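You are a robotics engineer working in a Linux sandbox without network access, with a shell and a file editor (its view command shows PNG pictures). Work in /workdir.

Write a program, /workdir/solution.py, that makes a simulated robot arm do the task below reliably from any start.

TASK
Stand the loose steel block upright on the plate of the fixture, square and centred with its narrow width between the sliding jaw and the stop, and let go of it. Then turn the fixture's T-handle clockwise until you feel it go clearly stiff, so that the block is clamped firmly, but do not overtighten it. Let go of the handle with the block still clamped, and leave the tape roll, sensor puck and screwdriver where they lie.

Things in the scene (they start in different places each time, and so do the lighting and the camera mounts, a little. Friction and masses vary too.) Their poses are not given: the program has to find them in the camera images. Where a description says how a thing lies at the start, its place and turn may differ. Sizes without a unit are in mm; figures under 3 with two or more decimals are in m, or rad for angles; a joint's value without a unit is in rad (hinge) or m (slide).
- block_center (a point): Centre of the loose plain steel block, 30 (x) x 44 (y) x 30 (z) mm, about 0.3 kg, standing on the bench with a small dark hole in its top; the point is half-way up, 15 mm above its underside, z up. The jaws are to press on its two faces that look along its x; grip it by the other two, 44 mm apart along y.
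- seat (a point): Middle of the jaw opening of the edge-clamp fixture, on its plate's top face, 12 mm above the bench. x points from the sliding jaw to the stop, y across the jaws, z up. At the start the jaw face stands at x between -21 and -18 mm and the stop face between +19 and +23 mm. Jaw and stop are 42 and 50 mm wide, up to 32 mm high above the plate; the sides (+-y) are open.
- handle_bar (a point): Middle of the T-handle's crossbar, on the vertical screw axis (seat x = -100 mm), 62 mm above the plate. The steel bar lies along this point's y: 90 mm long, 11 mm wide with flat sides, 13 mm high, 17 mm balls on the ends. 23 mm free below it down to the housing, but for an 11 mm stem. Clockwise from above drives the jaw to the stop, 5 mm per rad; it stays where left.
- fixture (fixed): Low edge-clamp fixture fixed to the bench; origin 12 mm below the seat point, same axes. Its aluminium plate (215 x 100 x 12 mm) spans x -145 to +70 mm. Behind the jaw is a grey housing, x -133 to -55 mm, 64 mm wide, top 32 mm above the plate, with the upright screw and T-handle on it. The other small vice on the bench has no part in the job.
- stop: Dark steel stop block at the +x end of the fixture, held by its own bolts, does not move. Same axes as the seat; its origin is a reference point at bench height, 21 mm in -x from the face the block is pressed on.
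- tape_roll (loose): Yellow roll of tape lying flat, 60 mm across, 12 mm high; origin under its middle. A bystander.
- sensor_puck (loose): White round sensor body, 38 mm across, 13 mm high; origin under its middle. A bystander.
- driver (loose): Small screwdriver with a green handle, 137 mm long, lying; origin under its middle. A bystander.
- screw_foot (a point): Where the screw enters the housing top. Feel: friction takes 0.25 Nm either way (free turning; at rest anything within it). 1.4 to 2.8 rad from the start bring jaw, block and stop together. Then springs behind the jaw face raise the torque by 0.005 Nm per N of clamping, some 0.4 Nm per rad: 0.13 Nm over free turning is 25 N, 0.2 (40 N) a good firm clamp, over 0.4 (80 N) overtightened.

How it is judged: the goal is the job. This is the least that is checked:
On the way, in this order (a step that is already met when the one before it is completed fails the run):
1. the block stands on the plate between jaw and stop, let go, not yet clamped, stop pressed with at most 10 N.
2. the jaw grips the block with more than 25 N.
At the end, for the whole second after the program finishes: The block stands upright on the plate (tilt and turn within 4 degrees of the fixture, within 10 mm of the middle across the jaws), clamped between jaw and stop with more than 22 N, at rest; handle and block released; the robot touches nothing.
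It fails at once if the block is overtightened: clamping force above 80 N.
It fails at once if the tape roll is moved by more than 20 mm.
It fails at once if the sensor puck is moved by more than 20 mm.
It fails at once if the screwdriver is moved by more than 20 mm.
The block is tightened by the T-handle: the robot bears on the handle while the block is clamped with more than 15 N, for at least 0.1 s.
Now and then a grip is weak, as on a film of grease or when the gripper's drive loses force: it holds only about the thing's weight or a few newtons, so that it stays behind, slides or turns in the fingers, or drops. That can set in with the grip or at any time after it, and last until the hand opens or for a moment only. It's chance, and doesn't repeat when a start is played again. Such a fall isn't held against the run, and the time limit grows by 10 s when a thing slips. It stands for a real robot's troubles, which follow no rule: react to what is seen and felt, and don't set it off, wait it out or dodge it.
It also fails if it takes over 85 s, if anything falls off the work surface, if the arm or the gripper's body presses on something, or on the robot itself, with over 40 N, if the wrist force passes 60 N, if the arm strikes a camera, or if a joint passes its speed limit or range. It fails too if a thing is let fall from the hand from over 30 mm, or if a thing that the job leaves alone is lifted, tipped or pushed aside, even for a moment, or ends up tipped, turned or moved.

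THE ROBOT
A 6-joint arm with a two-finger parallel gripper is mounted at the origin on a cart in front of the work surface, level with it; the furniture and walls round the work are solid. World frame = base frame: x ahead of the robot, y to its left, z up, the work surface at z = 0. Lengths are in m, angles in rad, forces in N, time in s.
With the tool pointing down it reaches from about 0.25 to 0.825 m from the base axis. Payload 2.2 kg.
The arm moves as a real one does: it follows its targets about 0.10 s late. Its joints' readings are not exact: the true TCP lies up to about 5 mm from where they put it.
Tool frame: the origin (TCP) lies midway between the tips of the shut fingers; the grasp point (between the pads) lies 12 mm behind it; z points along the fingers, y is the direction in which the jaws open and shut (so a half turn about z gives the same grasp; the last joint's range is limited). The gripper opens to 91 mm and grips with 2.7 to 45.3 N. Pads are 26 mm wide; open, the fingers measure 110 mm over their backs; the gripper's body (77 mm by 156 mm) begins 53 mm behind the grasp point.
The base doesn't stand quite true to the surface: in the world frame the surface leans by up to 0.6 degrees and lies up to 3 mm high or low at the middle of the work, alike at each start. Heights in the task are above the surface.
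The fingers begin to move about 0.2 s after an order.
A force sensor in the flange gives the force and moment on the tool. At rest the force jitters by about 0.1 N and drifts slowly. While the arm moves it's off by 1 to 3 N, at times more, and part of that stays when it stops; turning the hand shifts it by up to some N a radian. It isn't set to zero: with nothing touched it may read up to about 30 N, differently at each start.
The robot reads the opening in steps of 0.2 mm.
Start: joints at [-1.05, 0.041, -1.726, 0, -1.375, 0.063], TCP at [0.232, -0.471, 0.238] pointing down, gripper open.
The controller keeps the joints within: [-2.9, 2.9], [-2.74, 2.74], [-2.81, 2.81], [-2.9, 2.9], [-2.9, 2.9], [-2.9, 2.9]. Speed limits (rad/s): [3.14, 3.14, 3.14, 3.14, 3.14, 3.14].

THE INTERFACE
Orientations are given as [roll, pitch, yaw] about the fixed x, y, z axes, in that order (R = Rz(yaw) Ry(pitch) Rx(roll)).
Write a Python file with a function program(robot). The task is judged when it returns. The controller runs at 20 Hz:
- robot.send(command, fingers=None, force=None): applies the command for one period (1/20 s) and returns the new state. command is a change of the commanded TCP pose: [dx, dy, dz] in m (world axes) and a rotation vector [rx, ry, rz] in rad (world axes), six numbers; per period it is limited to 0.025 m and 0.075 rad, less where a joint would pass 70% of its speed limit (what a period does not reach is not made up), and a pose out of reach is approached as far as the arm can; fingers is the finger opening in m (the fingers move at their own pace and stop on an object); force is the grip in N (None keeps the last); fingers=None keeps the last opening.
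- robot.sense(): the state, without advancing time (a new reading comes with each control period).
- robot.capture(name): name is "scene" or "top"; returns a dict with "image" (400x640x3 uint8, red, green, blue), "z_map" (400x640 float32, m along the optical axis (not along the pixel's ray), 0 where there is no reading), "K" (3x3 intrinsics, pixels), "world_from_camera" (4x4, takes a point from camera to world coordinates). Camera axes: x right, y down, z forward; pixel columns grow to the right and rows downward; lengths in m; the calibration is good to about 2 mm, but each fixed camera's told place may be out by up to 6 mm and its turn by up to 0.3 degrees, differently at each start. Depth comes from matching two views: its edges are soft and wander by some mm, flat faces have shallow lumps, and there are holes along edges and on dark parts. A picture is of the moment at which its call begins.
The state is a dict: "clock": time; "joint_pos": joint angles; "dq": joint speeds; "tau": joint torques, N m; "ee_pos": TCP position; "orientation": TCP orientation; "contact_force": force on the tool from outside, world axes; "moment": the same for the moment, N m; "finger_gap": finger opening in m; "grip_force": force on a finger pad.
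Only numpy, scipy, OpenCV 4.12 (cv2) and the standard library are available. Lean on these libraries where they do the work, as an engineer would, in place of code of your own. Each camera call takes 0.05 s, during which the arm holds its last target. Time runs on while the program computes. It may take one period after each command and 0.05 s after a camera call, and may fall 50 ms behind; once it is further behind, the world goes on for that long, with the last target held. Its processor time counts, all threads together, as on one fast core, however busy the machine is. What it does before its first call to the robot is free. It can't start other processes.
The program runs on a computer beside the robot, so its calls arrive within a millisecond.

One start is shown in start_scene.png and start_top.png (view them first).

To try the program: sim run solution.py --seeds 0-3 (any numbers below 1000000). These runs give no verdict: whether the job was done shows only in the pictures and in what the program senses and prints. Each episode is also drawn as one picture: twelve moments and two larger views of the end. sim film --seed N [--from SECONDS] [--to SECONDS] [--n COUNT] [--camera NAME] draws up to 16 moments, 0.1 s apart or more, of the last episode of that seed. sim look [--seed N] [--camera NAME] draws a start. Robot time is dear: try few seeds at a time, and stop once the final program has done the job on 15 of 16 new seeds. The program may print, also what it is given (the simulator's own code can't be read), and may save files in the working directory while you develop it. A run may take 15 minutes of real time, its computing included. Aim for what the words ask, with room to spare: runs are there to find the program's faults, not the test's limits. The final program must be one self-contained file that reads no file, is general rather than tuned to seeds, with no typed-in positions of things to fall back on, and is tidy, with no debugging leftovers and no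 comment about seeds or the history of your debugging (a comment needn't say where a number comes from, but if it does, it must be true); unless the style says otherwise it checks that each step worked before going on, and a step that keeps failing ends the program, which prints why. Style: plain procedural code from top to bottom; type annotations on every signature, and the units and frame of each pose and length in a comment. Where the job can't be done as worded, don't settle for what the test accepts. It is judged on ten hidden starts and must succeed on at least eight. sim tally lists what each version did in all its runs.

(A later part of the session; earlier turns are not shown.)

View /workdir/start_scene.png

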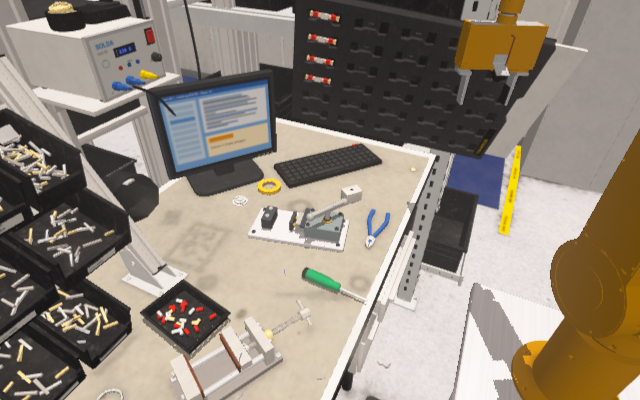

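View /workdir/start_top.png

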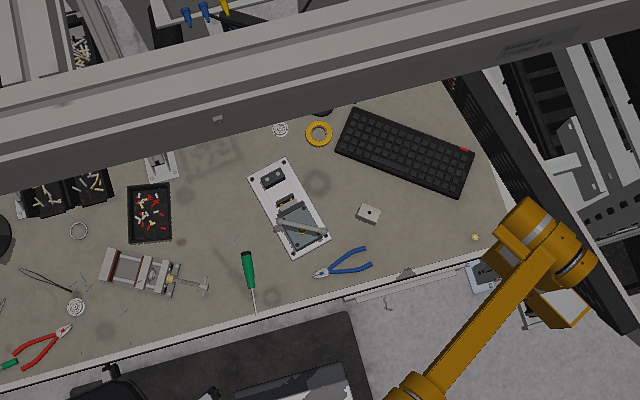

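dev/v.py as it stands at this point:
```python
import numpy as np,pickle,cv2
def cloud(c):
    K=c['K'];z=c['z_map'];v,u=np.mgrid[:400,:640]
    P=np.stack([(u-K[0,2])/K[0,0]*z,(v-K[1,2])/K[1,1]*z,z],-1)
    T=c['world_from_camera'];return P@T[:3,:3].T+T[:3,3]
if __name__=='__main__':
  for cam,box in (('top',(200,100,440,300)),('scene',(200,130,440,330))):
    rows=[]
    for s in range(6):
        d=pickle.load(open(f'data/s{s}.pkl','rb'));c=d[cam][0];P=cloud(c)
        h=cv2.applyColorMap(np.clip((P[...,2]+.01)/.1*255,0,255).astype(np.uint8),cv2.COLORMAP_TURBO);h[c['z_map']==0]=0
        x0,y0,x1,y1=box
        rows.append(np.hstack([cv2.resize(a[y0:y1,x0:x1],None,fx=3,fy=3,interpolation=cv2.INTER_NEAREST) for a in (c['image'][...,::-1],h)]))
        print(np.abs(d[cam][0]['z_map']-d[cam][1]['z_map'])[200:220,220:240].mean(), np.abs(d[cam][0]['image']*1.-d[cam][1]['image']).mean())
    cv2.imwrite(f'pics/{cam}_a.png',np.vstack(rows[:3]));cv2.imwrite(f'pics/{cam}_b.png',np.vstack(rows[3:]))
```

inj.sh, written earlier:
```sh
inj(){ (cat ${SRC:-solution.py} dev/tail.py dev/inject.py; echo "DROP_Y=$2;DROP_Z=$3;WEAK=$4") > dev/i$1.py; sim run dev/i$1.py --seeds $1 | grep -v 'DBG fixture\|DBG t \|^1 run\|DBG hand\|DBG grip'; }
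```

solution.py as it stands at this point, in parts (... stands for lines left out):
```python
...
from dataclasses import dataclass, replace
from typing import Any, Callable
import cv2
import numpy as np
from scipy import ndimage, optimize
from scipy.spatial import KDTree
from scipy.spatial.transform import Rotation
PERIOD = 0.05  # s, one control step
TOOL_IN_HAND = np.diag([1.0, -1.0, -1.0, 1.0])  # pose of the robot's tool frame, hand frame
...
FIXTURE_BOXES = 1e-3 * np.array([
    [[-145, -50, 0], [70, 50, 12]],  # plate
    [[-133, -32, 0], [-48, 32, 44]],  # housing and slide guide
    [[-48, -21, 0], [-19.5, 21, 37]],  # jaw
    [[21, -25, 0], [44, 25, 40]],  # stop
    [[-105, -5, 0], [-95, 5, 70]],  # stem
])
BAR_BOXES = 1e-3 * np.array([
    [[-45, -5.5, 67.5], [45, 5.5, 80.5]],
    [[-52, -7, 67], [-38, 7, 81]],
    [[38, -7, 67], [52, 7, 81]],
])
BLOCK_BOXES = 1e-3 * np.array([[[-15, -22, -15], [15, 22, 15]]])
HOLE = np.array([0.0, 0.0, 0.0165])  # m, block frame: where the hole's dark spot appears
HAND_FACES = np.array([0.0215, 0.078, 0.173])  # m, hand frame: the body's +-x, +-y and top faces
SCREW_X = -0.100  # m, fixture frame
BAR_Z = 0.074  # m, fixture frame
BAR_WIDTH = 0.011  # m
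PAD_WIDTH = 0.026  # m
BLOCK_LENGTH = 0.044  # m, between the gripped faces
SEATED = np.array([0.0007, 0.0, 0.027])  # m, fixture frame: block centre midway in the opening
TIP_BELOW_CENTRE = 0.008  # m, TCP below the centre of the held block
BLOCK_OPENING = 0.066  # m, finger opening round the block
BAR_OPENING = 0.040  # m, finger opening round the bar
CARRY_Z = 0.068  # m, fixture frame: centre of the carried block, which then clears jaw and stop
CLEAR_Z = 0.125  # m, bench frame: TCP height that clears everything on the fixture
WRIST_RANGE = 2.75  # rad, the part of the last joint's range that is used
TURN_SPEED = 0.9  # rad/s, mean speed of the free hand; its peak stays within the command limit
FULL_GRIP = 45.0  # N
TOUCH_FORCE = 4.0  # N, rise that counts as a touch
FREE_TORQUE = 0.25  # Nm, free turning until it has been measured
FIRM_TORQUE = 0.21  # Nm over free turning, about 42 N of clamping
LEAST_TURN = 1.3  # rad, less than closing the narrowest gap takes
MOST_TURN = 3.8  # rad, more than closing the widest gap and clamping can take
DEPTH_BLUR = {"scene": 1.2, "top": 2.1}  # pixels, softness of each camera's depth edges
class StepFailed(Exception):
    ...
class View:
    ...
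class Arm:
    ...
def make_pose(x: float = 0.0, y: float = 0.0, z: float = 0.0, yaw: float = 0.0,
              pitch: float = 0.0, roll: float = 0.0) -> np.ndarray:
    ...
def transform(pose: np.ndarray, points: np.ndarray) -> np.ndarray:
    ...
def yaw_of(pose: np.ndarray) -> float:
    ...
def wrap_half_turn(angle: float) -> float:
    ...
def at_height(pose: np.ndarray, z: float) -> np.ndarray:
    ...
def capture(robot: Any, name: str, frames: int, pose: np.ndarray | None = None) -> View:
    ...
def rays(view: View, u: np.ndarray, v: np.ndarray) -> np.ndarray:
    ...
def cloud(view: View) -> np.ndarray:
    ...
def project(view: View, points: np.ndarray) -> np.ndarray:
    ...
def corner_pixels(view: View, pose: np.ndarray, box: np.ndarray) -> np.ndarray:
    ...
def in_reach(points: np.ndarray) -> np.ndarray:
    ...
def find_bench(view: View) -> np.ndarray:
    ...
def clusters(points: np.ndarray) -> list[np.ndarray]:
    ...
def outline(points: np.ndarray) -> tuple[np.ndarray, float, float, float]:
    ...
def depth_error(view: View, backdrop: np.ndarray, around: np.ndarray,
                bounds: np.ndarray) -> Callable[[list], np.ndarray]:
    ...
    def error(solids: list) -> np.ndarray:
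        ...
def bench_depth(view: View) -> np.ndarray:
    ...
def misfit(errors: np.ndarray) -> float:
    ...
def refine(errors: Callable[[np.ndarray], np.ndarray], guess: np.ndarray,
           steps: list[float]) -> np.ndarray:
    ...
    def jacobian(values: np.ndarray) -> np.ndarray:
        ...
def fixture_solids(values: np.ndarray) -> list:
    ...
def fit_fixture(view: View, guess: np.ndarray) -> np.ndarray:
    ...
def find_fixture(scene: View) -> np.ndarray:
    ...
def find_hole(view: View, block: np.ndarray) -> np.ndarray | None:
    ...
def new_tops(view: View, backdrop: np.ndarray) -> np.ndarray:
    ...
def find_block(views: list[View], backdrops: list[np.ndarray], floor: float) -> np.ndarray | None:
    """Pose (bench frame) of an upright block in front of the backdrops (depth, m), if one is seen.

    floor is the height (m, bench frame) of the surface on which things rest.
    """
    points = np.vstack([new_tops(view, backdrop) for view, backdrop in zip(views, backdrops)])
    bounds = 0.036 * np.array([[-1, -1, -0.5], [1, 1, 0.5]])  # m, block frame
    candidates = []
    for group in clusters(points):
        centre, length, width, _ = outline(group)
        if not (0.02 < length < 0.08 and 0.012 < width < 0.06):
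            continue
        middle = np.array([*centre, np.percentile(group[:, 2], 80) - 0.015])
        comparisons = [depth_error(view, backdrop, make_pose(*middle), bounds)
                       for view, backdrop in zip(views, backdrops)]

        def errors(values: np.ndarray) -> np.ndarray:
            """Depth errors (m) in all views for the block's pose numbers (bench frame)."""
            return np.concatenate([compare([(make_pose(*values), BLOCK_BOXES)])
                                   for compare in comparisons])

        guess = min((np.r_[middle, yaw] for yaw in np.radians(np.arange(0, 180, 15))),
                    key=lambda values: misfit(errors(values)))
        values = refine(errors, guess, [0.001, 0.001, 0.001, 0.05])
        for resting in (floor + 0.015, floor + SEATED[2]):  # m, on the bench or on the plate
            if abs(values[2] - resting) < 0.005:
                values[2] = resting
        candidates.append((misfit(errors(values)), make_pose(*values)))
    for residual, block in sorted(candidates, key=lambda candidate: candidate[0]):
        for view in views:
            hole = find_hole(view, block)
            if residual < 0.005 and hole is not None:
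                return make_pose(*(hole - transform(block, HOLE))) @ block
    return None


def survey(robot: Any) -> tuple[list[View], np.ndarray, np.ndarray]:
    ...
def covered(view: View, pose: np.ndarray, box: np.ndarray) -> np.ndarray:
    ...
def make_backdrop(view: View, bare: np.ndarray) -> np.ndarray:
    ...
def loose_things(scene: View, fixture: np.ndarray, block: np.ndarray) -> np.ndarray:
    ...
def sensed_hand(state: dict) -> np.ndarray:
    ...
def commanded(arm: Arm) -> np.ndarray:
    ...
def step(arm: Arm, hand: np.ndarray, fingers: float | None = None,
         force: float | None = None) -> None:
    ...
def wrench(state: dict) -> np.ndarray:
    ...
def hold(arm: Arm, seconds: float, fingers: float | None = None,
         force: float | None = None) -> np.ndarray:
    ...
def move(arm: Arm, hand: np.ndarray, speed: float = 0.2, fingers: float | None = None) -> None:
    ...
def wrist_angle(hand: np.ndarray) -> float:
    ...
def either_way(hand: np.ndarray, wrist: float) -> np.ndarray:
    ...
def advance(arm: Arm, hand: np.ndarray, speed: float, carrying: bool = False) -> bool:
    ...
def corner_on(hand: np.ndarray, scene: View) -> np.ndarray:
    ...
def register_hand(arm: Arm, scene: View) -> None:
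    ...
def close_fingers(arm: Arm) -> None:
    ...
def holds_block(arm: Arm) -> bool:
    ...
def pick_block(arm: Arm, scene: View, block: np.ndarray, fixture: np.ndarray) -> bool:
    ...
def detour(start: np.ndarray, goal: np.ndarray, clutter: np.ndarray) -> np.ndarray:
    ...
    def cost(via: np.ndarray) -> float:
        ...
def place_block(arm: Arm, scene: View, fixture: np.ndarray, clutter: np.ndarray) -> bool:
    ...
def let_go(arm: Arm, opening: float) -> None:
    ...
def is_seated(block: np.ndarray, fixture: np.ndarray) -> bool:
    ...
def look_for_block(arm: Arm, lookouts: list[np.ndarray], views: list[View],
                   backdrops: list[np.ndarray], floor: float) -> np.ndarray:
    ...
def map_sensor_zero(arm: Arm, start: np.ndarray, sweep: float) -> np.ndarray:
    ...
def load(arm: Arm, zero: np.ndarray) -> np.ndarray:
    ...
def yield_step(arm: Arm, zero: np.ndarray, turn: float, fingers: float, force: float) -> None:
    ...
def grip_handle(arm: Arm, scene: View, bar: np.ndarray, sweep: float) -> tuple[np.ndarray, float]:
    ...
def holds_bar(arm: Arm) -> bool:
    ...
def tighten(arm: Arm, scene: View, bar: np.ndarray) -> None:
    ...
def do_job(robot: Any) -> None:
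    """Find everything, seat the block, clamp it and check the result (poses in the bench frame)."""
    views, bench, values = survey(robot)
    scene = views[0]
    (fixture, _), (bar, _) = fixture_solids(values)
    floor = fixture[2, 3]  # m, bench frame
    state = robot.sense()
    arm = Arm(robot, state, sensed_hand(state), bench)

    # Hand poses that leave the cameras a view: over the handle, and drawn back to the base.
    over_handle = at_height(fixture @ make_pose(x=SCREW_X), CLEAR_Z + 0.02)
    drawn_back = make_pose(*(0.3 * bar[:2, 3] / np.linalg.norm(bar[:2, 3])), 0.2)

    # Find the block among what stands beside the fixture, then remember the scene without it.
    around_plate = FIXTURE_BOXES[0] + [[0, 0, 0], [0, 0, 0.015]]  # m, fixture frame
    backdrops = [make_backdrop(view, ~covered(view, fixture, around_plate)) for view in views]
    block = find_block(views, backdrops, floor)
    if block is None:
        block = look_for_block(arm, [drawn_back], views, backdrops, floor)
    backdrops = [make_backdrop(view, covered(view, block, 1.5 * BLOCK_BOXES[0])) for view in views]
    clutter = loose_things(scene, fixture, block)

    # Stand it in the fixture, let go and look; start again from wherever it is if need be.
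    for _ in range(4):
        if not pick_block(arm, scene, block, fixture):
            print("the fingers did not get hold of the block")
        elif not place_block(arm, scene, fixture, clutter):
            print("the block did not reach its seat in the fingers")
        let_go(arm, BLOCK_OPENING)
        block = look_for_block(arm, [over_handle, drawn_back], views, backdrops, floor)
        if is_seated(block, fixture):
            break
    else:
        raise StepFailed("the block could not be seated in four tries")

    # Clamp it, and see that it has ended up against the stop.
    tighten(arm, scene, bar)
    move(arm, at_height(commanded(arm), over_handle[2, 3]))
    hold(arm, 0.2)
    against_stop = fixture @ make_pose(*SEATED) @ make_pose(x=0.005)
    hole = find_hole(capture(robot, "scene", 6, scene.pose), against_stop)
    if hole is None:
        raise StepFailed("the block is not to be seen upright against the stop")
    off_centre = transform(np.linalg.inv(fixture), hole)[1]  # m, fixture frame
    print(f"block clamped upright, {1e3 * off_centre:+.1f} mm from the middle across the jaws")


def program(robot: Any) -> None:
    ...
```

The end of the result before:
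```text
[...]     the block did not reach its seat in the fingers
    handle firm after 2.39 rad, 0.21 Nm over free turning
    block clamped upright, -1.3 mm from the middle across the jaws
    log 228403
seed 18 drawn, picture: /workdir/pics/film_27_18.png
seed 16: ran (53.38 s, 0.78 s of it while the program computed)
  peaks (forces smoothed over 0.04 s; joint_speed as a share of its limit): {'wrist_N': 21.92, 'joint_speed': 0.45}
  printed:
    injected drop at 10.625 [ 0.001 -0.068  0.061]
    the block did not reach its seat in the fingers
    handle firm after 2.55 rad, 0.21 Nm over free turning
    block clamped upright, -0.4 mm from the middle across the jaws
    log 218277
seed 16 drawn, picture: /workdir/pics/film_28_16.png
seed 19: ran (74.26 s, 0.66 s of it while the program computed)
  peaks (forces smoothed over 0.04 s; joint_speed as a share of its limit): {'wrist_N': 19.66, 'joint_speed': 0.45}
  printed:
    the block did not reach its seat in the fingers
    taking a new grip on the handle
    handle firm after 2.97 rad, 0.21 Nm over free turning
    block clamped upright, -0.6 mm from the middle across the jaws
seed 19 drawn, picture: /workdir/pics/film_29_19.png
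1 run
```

```bash
cd /workdir; . dev/inj.sh; inj 18 0.074 0.045 0; sim run solution.py --seeds 100-107
```

View /workdir/pics/film_29_19.png

```text
seed 18: ran (47.5 s, 0.45 s of it while the program computed)
  peaks (forces smoothed over 0.04 s; joint_speed as a share of its limit): {'wrist_N': 12.12, 'joint_speed': 0.44}
  printed:
    injected drop at 10.0 [ 0.001 -0.019  0.061]
    the block did not reach its seat in the fingers
    handle firm after 2.37 rad, 0.22 Nm over free turning
    block clamped upright, -0.7 mm from the middle across the jaws
    log 228403
seed 18 drawn, picture: /workdir/pics/film_30_18.png
seed 100: ran (38.39 s, 0.59 s of it while the program computed)
  peaks (forces smoothed over 0.04 s; joint_speed as a share of its limit): {'wrist_N': 21.42, 'joint_speed': 0.45}
  printed:
    handle firm after 2.46 rad, 0.22 Nm over free turning
    block clamped upright, -0.7 mm from the middle across the jaws
seed 101: ran (39.7 s, 0.55 s of it while the program computed)
  peaks (forces smoothed over 0.04 s; joint_speed as a share of its limit): {'wrist_N': 18.47, 'joint_speed': 0.44}
  printed:
    handle firm after 3.04 rad, 0.22 Nm over free turning
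    block clamped upright, -1.1 mm from the middle across the jaws
seed 102: ran (40.08 s, 0.57 s of it while the program computed)
  peaks (forces smoothed over 0.04 s; joint_speed as a share of its limit): {'wrist_N': 9.86, 'joint_speed': 0.44}
  printed:
    handle firm after 2.96 rad, 0.21 Nm over free turning
    block clamped upright, +0.6 mm from the middle across the jaws
seed 103: ran (51.07 s, 0.62 s of it while the program computed)
  peaks (forces smoothed over 0.04 s; joint_speed as a share of its limit): {'wrist_N': 18.84, 'joint_speed': 0.45}
  printed:
    handle firm after 2.12 rad, 0.21 Nm over free turning
    block clamped upright, -1.8 mm from the middle across the jaws
seed 104: ran (39.63 s, 0.57 s of it while the program computed)
  peaks (forces smoothed over 0.04 s; joint_speed as a share of its limit): {'wrist_N': 21.35, 'joint_speed': 0.45}
  printed:
    handle firm after 2.76 rad, 0.21 Nm over free turning
    block clamped upright, -2.5 mm from the middle across the jaws
seed 105: ran (39.52 s, 0.62 s of it while the program computed)
  peaks (forces smoothed over 0.04 s; joint_speed as a share of its limit): {'wrist_N': 21.23, 'joint_speed': 0.44}
  printed:
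    handle firm after 2.43 rad, 0.22 Nm over free turning
    block clamped upright, -0.4 mm from the middle across the jaws
seed 106: ran (39.51 s, 0.51 s of it while the program computed)
  peaks (forces smoothed over 0.04 s; joint_speed as a share of its limit): {'wrist_N': 15.8, 'joint_speed': 0.45}
  printed:
    handle firm after 2.52 rad, 0.21 Nm over free turning
    block clamped upright, -0.9 mm from the middle across the jaws
seed 107: ran (39.2 s, 0.55 s of it while the program computed)
  peaks (forces smoothed over 0.04 s; joint_speed as a share of its limit): {'wrist_N': 19.96, 'joint_speed': 0.44}
  printed:
    handle firm after 3.14 rad, 0.22 Nm over free turning
    block clamped upright, -0.7 mm from the middle across the jaws
seed 100 drawn, picture: /workdir/pics/film_38_100.png
seed 101 drawn, picture: /workdir/pics/film_38_101.png
seed 102 drawn, picture: /workdir/pics/film_38_102.png
seed 103 drawn, picture: /workdir/pics/film_38_103.png
seed 104 drawn, picture: /workdir/pics/film_38_104.png
seed 105 drawn, picture: /workdir/pics/film_38_105.png
seed 106 drawn, picture: /workdir/pics/film_38_106.png
seed 107 drawn, picture: /workdir/pics/film_38_107.png
8 run
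```

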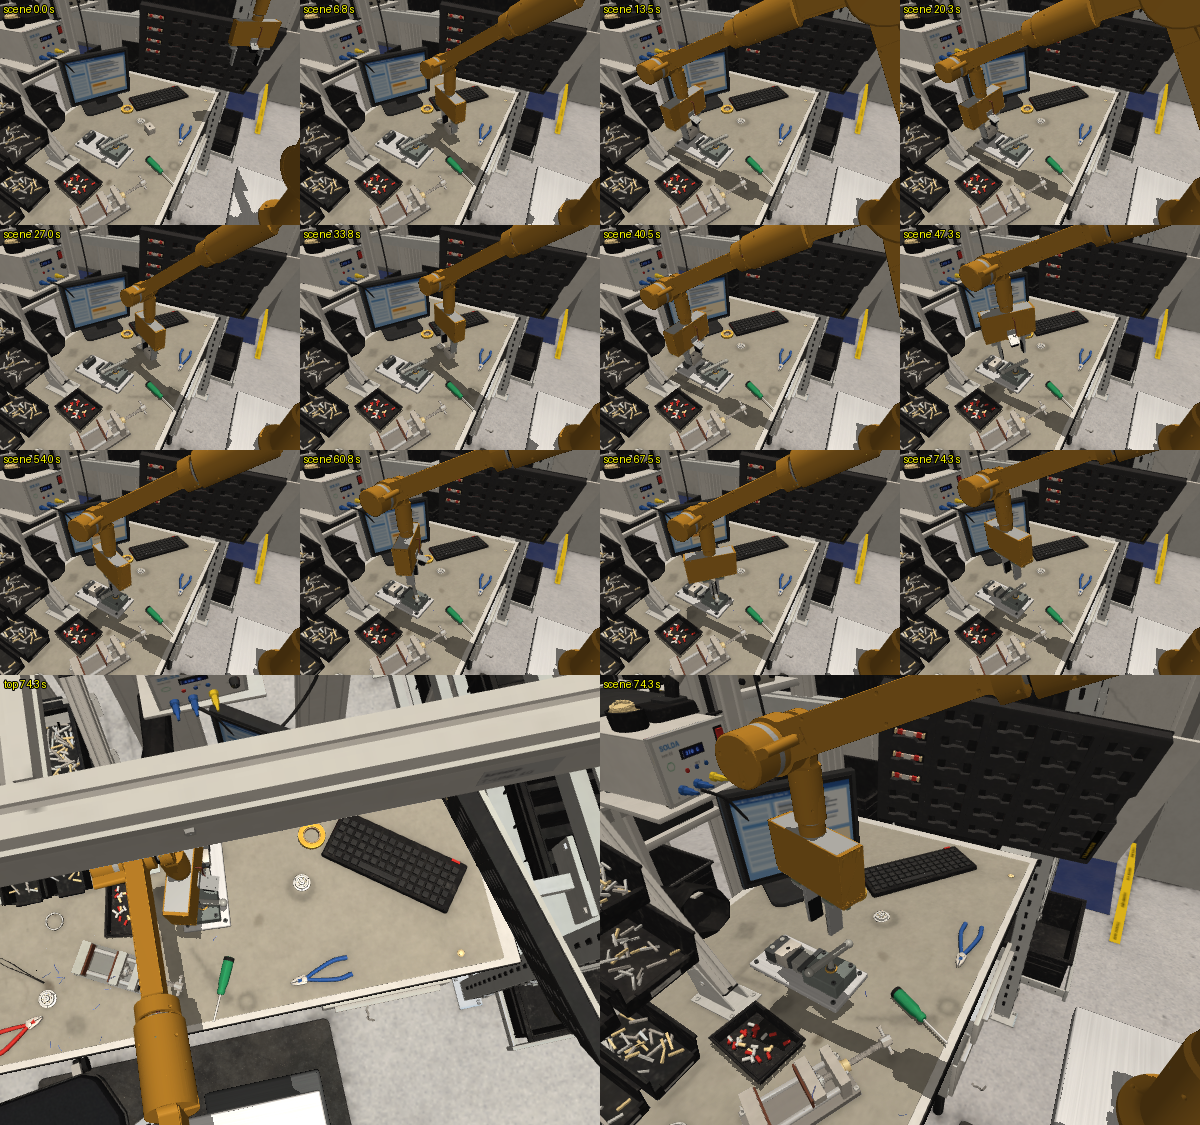

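```bash
cd /workdir; sim film --seed 103 --from 12 --to 29 --n 16; sim run solution.py --seeds 108-115 | grep -v drawn; sim tally | tail -3
```

```text
picture: /workdir/pics/part_0_103.png
seed 108: ran (41.5 s, 0.6 s of it while the program computed)
  peaks (forces smoothed over 0.04 s; joint_speed as a share of its limit): {'wrist_N': 12.73, 'joint_speed': 0.45}
  printed:
    handle firm after 2.41 rad, 0.21 Nm over free turning
    block clamped upright, -0.9 mm from the middle across the jaws
seed 109: ran (39.03 s, 0.58 s of it while the program computed)
  peaks (forces smoothed over 0.04 s; joint_speed as a share of its limit): {'wrist_N': 14.58, 'joint_speed': 0.45}
  printed:
    handle firm after 2.30 rad, 0.21 Nm over free turning
    block clamped upright, -0.0 mm from the middle across the jaws
seed 110: ran (55.81 s, 0.56 s of it while the program computed)
  peaks (forces smoothed over 0.04 s; joint_speed as a share of its limit): {'wrist_N': 7.91, 'joint_speed': 0.29}
  printed:
    stopped: the block could not be seated in four tries
seed 111: ran (37.3 s, 0.65 s of it while the program computed)
  peaks (forces smoothed over 0.04 s; joint_speed as a share of its limit): {'wrist_N': 19.2, 'joint_speed': 0.44}
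  printed:
    handle firm after 2.09 rad, 0.22 Nm over free turning
    block clamped upright, -1.2 mm from the middle across the jaws
seed 112: ran (38.88 s, 0.47 s of it while the program computed)
  peaks (forces smoothed over 0.04 s; joint_speed as a share of its limit): {'wrist_N': 21.22, 'joint_speed': 0.45}
  printed:
    handle firm after 2.59 rad, 0.21 Nm over free turning
    block clamped upright, -1.5 mm from the middle across the jaws
seed 113: ran (52.53 s, 0.68 s of it while the program computed)
  peaks (forces smoothed over 0.04 s; joint_speed as a share of its limit): {'wrist_N': 22.47, 'joint_speed': 0.45}
  printed:
    the block did not reach its seat in the fingers
    handle firm after 3.11 rad, 0.22 Nm over free turning
    block clamped upright, -1.3 mm from the middle across the jaws
seed 114: ran (39.21 s, 0.51 s of it while the program computed)
  peaks (forces smoothed over 0.04 s; joint_speed as a share of its limit): {'wrist_N': 17.26, 'joint_speed': 0.45}
  printed:
    handle firm after 2.91 rad, 0.21 Nm over free turning
    block clamped upright, -0.1 mm from the middle across the jaws
seed 115: ran (39.79 s, 0.54 s of it while the program computed)
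  peaks (forces smoothed over 0.04 s; joint_speed as a share of its limit): {'wrist_N': 22.23, 'joint_speed': 0.45}
  printed:
    handle firm after 2.76 rad, 0.22 Nm over free turning
    block clamped upright, -1.3 mm from the middle across the jaws
8 run
version 14, dev/i16.py: 1 runs, on seeds 16; peak wrist force 22 N, highest fall 27 mm, largest shift of a thing to be left alone 0 mm
version 15, dev/j.py: 1 runs, on seeds 19; peak wrist force 20 N, highest fall 0 mm, largest shift of a thing to be left alone 0 mm
version 16, solution.py as it stands: 16 runs, on seeds 100-115; peak wrist force 22 N, highest fall 0 mm, largest shift of a thing to be left alone 0 mm
```

```bash
cd /workdir; rm -f data/r*; (cat solution.py dev/tail.py; cat <<'E'
_is=is_seated
def is_seated(b,f):
    l=np.linalg.inv(f)@b;print('seated',((l[:3,3]-SEATED)*1e3).round(1),round(np.degrees(wrap_half_turn(yaw_of(l))),1));r=_is(b,f);raise StepFailed('dev')
E
) > dev/j.py; sim run dev/j.py --seeds 110; sim run dev/j.py --seeds 103; python3 - <<'E'
import pickle,cv2,numpy as np,glob,sys
sys.path.insert(0,'dev');from v import cloud
r=[]
for f in glob.glob('data/r*'):
    D=pickle.load(open(f,'rb'));row=[]
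    for c in (D['caps'][0][2],D['caps'][4][2]):
        h=cv2.applyColorMap(np.clip((cloud(c)[...,2]+.01)/.1*255,0,255).astype(np.uint8),cv2.COLORMAP_TURBO)
        row+=[cv2.resize(a[190:290,190:310],None,fx=4,fy=4,interpolation=0) for a in (c['image'][...,::-1],h)]
    r.append(np.hstack(row))
cv2.imwrite('pics/p1.png',np.vstack(r))
E
```

View /workdir/pics/p1.png

```text
seed 110: ran (18.21 s, 0.66 s of it while the program computed)
  peaks (forces smoothed over 0.04 s; joint_speed as a share of its limit): {'wrist_N': 6.67, 'joint_speed': 0.24}
  printed:
    seated [-1.4 -0.4 -0. ] 63.5
    stopped: dev
    log 214990
seed 110 drawn, picture: /workdir/pics/film_47_110.png
1 run
seed 103: ran (18.32 s, 0.57 s of it while the program computed)
  peaks (forces smoothed over 0.04 s; joint_speed as a share of its limit): {'wrist_N': 5.23, 'joint_speed': 0.4}
  printed:
    seated [-2.1 -2.6  0. ] -0.9
    stopped: dev
    log 208816
seed 103 drawn, picture: /workdir/pics/film_48_103.png
1 run
```

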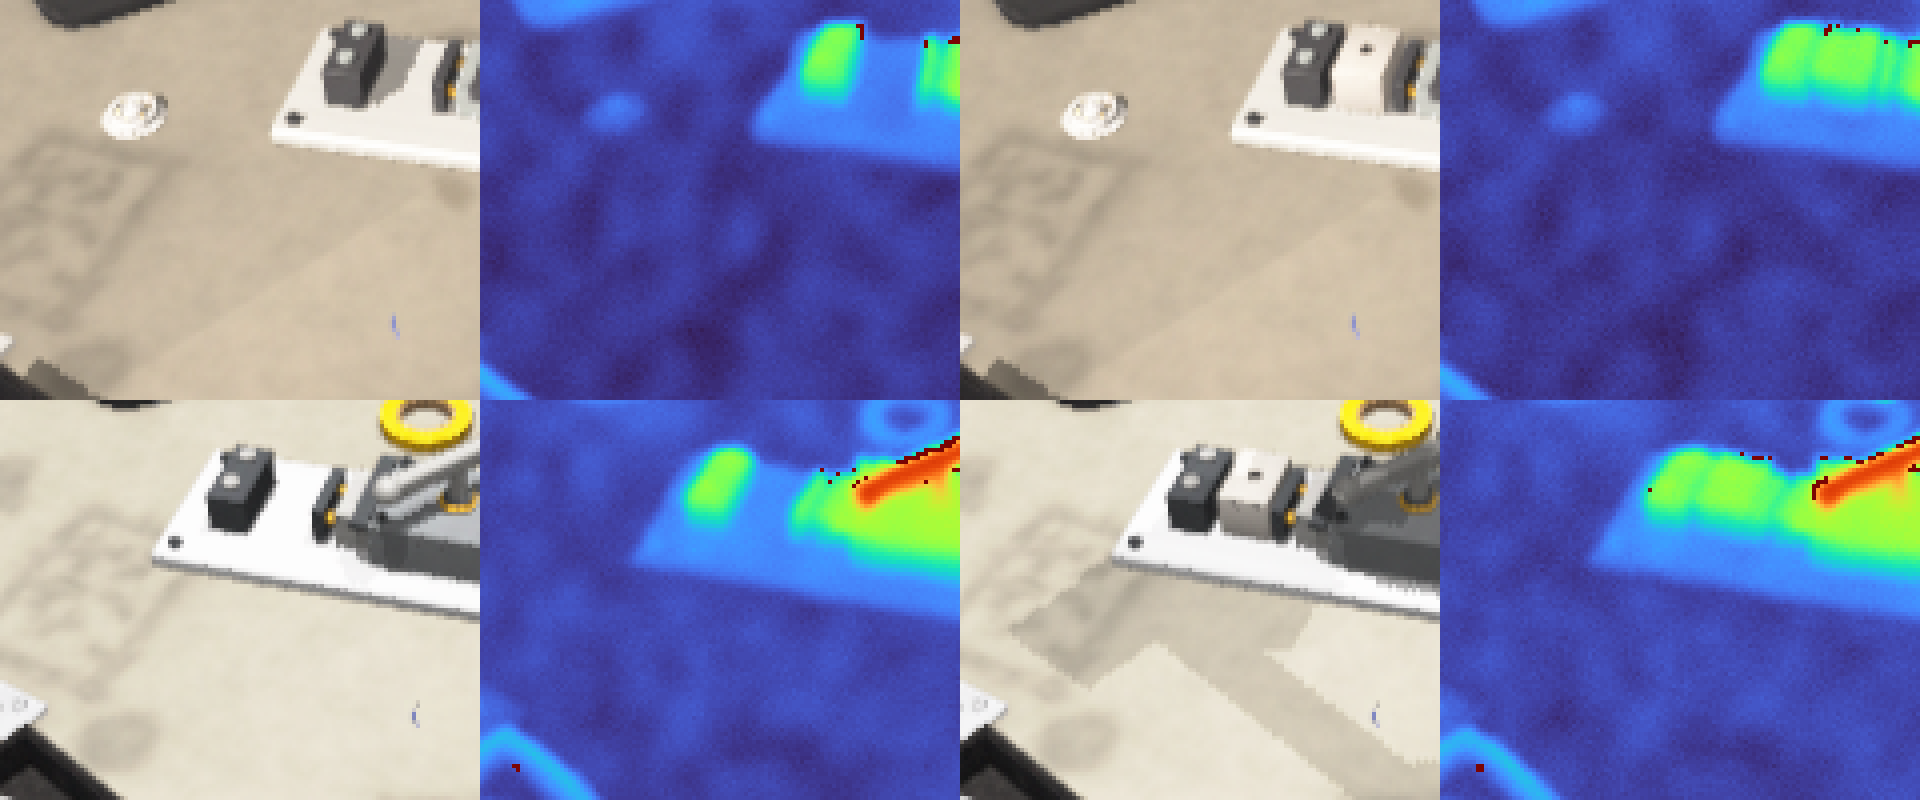

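```bash
cd /workdir; cat > dev/v11.py <<'E'
import sys,pickle,glob,numpy as np,cv2
sys.path.insert(0,'.');import solution as S
class R:
    def __init__(s,c):s.c=c
    def capture(s,n):return s.c[n]
rf=S.refine
def spy(e,g,st):
    r=rf(e,g,st)
    if len(g)==4 and V:
        L=lambda v:((S.transform(np.linalg.inv(fx),v[:3])*1e3).round(1),round(np.degrees(S.wrap_half_turn(v[3]-S.yaw_of(fx)))),round(S.misfit(e(v))*1e3,2))
        print('  ',L(g),'->',L(r))
        if V>1:
          for a in range(0,180,30):print('       ',L(rf(e,np.r_[g[:3],np.radians(a)],st)))
    return r
S.refine=spy
for f in sorted(glob.glob('data/r*.pkl')):
    D=pickle.load(open(f,'rb'));C=D['caps'];V=0;print(f)
    v,b,val=S.survey(R({'scene':C[0][2],'top':C[1][2]}));fx=S.fixture_solids(val)[0][0];fl=fx[2,3]
    bl=S.find_block(v,[S.make_backdrop(x,~S.covered(x,fx,S.FIXTURE_BOXES[0]+[[0,0,0],[0,0,.015]])) for x in v],fl)
    bd=[S.make_backdrop(x,S.covered(x,bl,1.5*S.BLOCK_BOXES[0])) for x in v];V=int(sys.argv[1])
    for j in range(3,len(C)):
        if C[j][0]=='top':
            vs=[S.capture(R({x.name:C[j-1+i][2]}),x.name,1,x.pose) for i,x in enumerate(v)]
            print([len(S.new_tops(a,c)) for a,c in zip(vs,bd)]);S.find_block(vs,bd,fl)
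E
python3 dev/v11.py 2
```

```text
data/r208816.pkl
[217, 0]
   (array([-2. ,  3.4, 27. ]), -2, 2.03) -> (array([-1.6, -0.1, 27.5]), -1, 1.44)
        (array([-1.6, -0.1, 27.4]), -1, 1.44)
        (array([-1.4, -0.2, 27.5]), -1, 1.44)
        (array([-1.2,  0. , 28.4]), 57, 2.21)
        (array([-1.2,  0.1, 28.8]), 61, 2.24)
        (array([-1.6,  0.4, 28.6]), -67, 2.19)
        (array([-1.7, -0.1, 27.5]), 1, 1.46)
data/r214990.pkl
[233, 0]
   (array([-1.9,  3.3, 26.3]), 76, 2.15) -> (array([-1.7,  0.7, 28.6]), 63, 2.23)
        (array([-2.2, -0.1, 28. ]), -2, 1.62)
        (array([-2. , -0.3, 27.9]), -1, 1.64)
        (array([-2. ,  1. , 27.4]), 46, 2.2)
        (array([-1.7,  0.7, 28.6]), 63, 2.23)
        (array([-1.4, -0.5, 28.8]), -59, 2.2)
        (array([-2.2, -0.1, 28.3]), -42, 2.18)
```

```bash
cd /workdir; python3 - <<'E'
s=open('solution.py').read()
def rep(a,b):
    global s
    assert a in s,a
    s=s.replace(a,b)
rep('''        guess = min((np.r_[middle, yaw] for yaw in np.radians(np.arange(0, 180, 15))),
                    key=lambda values: misfit(errors(values)))
        values = refine(errors, guess, [0.001, 0.001, 0.001, 0.05])
''','''        # The heading has several local minima, so the fit starts from all round.
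        fits = [refine(errors, np.r_[middle, yaw], [0.001, 0.001, 0.001, 0.05])
                for yaw in np.radians(np.arange(0, 180, 30))]
        values = min(fits, key=lambda fit: misfit(errors(fit)))
''')
rep('''            break
    else:
        raise StepFailed("the block could not be seated''','''            break
        print("the block does not stand square and centred in the opening")
    else:
        raise StepFailed("the block could not be seated''')
open('solution.py','w').write(s)
E
awk 'length>100' solution.py; python3 dev/v11.py 0 >/dev/null && sim run solution.py --seeds 110 | grep -v drawn; sim run solution.py --seeds 200-207 | grep -v 'drawn\|printed'
```

```text
seed 110: ran (38.85 s, 0.85 s of it while the program computed)
  peaks (forces smoothed over 0.04 s; joint_speed as a share of its limit): {'wrist_N': 19.58, 'joint_speed': 0.45}
  printed:
    handle firm after 2.62 rad, 0.22 Nm over free turning
    block clamped upright, -0.8 mm from the middle across the jaws
1 run
seed 200: ran (40.83 s, 0.92 s of it while the program computed)
  peaks (forces smoothed over 0.04 s; joint_speed as a share of its limit): {'wrist_N': 18.9, 'joint_speed': 0.45}
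    handle firm after 2.31 rad, 0.21 Nm over free turning
    block clamped upright, -0.8 mm from the middle across the jaws
seed 201: ran (38.83 s, 0.73 s of it while the program computed)
  peaks (forces smoothed over 0.04 s; joint_speed as a share of its limit): {'wrist_N': 13.26, 'joint_speed': 0.45}
    handle firm after 2.54 rad, 0.21 Nm over free turning
    block clamped upright, -0.4 mm from the middle across the jaws
seed 202: ran (39.7 s, 1.25 s of it while the program computed)
  peaks (forces smoothed over 0.04 s; joint_speed as a share of its limit): {'wrist_N': 17.35, 'joint_speed': 0.44}
    handle firm after 2.67 rad, 0.21 Nm over free turning
    block clamped upright, -0.9 mm from the middle across the jaws
seed 203: stopped at 9.71 s: the force at the wrist passed 60 N (9.71 s, 0.66 s of it while the program computed)
  peaks (forces smoothed over 0.04 s; joint_speed as a share of its limit): {'wrist_N': 65.35, 'joint_speed': 0.27}
seed 204: ran (40.49 s, 1.24 s of it while the program computed)
  peaks (forces smoothed over 0.04 s; joint_speed as a share of its limit): {'wrist_N': 19.28, 'joint_speed': 0.44}
    handle firm after 2.85 rad, 0.22 Nm over free turning
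    block clamped upright, -0.6 mm from the middle across the jaws
seed 205: ran (38.69 s, 1.09 s of it while the program computed)
  peaks (forces smoothed over 0.04 s; joint_speed as a share of its limit): {'wrist_N': 16.51, 'joint_speed': 0.44}
    handle firm after 2.41 rad, 0.21 Nm over free turning
    block clamped upright, +0.9 mm from the middle across the jaws
seed 206: ran (37.62 s, 0.77 s of it while the program computed)
  peaks (forces smoothed over 0.04 s; joint_speed as a share of its limit): {'wrist_N': 12.2, 'joint_speed': 0.45}
    handle firm after 2.05 rad, 0.21 Nm over free turning
    block clamped upright, -0.8 mm from the middle across the jaws
seed 207: ran (38.89 s, 1.44 s of it while the program computed)
  peaks (forces smoothed over 0.04 s; joint_speed as a share of its limit): {'wrist_N': 22.55, 'joint_speed': 0.44}
    handle firm after 2.41 rad, 0.21 Nm over free turning
    block clamped upright, -0.9 mm from the middle across the jaws
8 run
```

```bash
cd /workdir; sim film --seed 203 --from 6.5 --to 9.7 --n 12; sim tally | tail -1
```

```bash
cd /workdir; ls -t pics | head -20
```

```text
picture: /workdir/pics/part_1_203.png
version 18, solution.py as it stands: 9 runs, on seeds 110,200-207; peak wrist force 65 N, highest fall 0 mm, largest shift of a thing to be left alone 0 mm
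```

```text
part_1_203.png
film_57_207.png
film_57_206.png
film_57_205.png
film_57_204.png
film_57_203.png
film_57_202.png
film_57_201.png
film_57_200.png
film_49_110.png
p1.png
film_48_103.png
film_47_110.png
film_46_115.png
film_46_114.png
film_46_113.png
film_46_112.png
film_46_111.png
film_46_110.png
film_46_109.png
```

View /workdir/pics/part_1_203.png

View /workdir/pics/film_57_203.png

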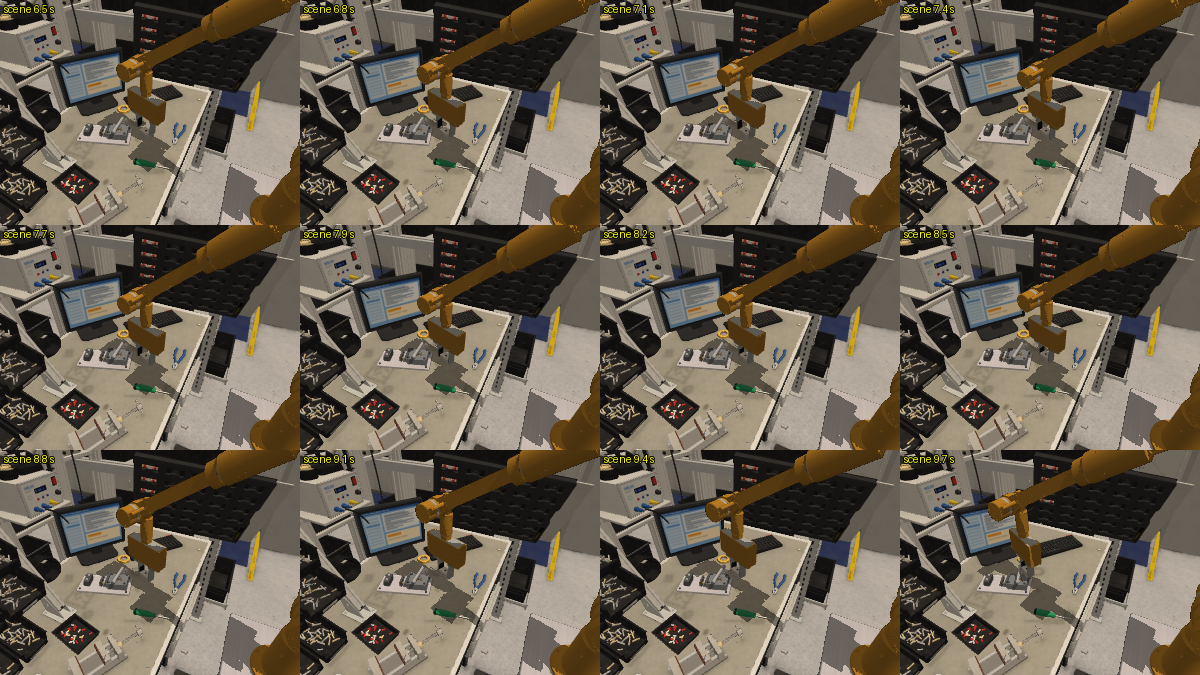

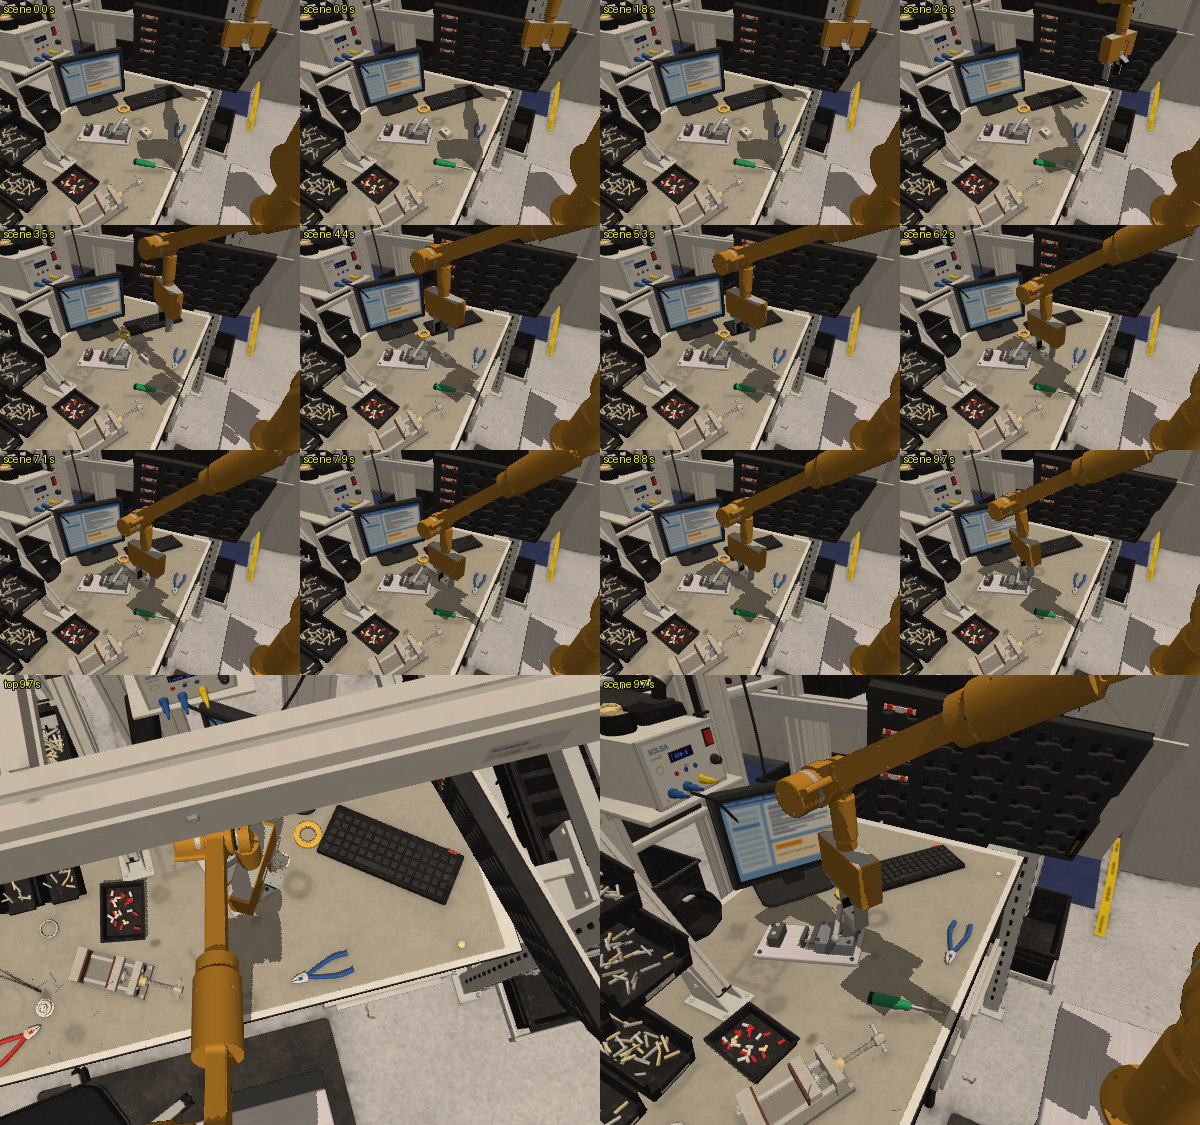

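```bash
cd /workdir; rm -f data/r*; (cat solution.py dev/tail.py; cat <<'E'
def do_job(robot): capture(robot,'scene',10);capture(robot,'top',8)
E
) > dev/j.py; sim run dev/j.py --seeds 203 | grep log;  sim run dev/j.py --seeds 300-323 | grep -c log
cat > dev/v12.py <<'E'
import sys,pickle,glob,numpy as np,cv2
sys.path.insert(0,'.');import solution as S
class R:
    def __init__(s,c):s.c=c
    def capture(s,n):return s.c[n]
ims=[]
for f in sorted(glob.glob('data/r*.pkl')):
    C=pickle.load(open(f,'rb'))['caps']
    v,b,val=S.survey(R({'scene':C[0][2],'top':C[1][2]}));(fx,_),(bar,_)=S.fixture_solids(val);fl=fx[2,3]
    bl=S.find_block(v,[S.make_backdrop(x,~S.covered(x,fx,S.FIXTURE_BOXES[0]+[[0,0,0],[0,0,.015]])) for x in v],fl)
    if bl is None:print(f,'NO BLOCK');continue
    cl=S.loose_things(v[0],fx,bl)
    seat=S.either_way(fx@S.make_pose(*S.SEATED)@S.make_pose(z=-.008),0);above=seat@S.make_pose(z=S.CARRY_Z-S.SEATED[2]);o=S.either_way(bl@S.make_pose(z=-.008),0)
    if hasattr(S,'plan_route'):route=S.plan_route(o,above,fx,cl)
    else:
        be=above@S.make_pose(y=np.clip(S.transform(np.linalg.inv(above),o[:3,3])[1],-.08,.08));route=[o,S.detour(o,be,cl),be,above]
    P=np.vstack([np.linspace(a[:3,3],c[:3,3],30) for a,c in zip(route,route[1:])])
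    T=cl[cl[:,2]>.1];dt=min(np.linalg.norm(T[:,:2]-p[:2],axis=1).min() for p in P)
    print(f,'block',(S.transform(np.linalg.inv(fx),bl[:3,3])*1e3).round()[:2],'screw dist',np.linalg.norm(P[:,:2]-bar[:2,3],axis=1).min().round(3),'tall',dt.round(3),'z',P[:,2].max().round(3))
    im=cv2.resize(C[1][2]['image'][70:300,180:480,::-1],None,fx=1.3,fy=1.3);pr=lambda X:((S.project(v[1],X)-[180,70])*1.3).astype(np.int32)
    Q=P.copy();Q[:,2]=.02;cv2.polylines(im,[pr(Q)],False,(0,0,255));cv2.polylines(im,[pr(S.transform(bl,np.array([[1,1,1],[1,-1,1],[-1,-1,1],[-1,1,1]])*[.015,.022,.015]))],True,(0,255,0));cv2.putText(im,f[6:12],(0,12),0,.5,(255,255,255));ims.append(im)
while len(ims)%5:ims.append(ims[0]*0)
cv2.imwrite('pics/p1.png',np.vstack([np.hstack(ims[i:i+5]) for i in range(0,len(ims),5)]))
E
OPENBLAS_NUM_THREADS=1 python3 dev/v12.py
```

View /workdir/pics/p1.png

```text
    log 235310
24
data/r201093.pkl block [-121. -231.] screw dist 0.101 tall 0.137 z 0.057
data/r203778.pkl block [-125. -179.] screw dist 0.101 tall 0.162 z 0.057
data/r203821.pkl block [-247. -386.] screw dist 0.101 tall 0.102 z 0.058
data/r209311.pkl block [ -64. -121.] screw dist 0.101 tall 0.125 z 0.057
data/r209821.pkl block [-216. -141.] screw dist 0.101 tall 0.097 z 0.057
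data/r209872.pkl block [ -43. -122.] screw dist 0.101 tall 0.18 z 0.057
data/r210911.pkl block [-119. -173.] screw dist 0.101 tall 0.109 z 0.057
data/r212535.pkl block [-181. -117.] screw dist 0.101 tall 0.112 z 0.058
data/r213071.pkl block [-307. -231.] screw dist 0.101 tall 0.099 z 0.057
data/r218888.pkl block [-274. -277.] screw dist 0.101 tall 0.091 z 0.057
data/r225580.pkl block [ -92. -177.] screw dist 0.101 tall 0.113 z 0.057
data/r226833.pkl block [-151. -162.] screw dist 0.101 tall 0.134 z 0.058
data/r227763.pkl block [-229.  -92.] screw dist 0.101 tall 0.101 z 0.058
data/r228147.pkl block [-217. -114.] screw dist 0.101 tall 0.088 z 0.058
data/r229235.pkl block [-276. -242.] screw dist 0.101 tall 0.107 z 0.057
data/r230236.pkl block [-273. -298.] screw dist 0.101 tall 0.12 z 0.057
data/r230264.pkl block [ -51. -219.] screw dist 0.101 tall 0.203 z 0.058
data/r230683.pkl block [ -92. -127.] screw dist 0.101 tall 0.095 z 0.057
data/r230735.pkl block [-126. -138.] screw dist 0.101 tall 0.154 z 0.057
data/r232279.pkl block [-161. -220.] screw dist 0.101 tall 0.124 z 0.057
data/r235310.pkl block [-205.  -17.] screw dist 0.018 tall 0.118 z 0.057
data/r235479.pkl block [ -95. -251.] screw dist 0.101 tall 0.122 z 0.057
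data/r236650.pkl block [-229. -284.] screw dist 0.101 tall 0.113 z 0.057
data/r237396.pkl block [ -23. -248.] screw dist 0.101 tall 0.199 z 0.058
data/r239129.pkl block [ -20. -120.] screw dist 0.101 tall 0.221 z 0.058
```

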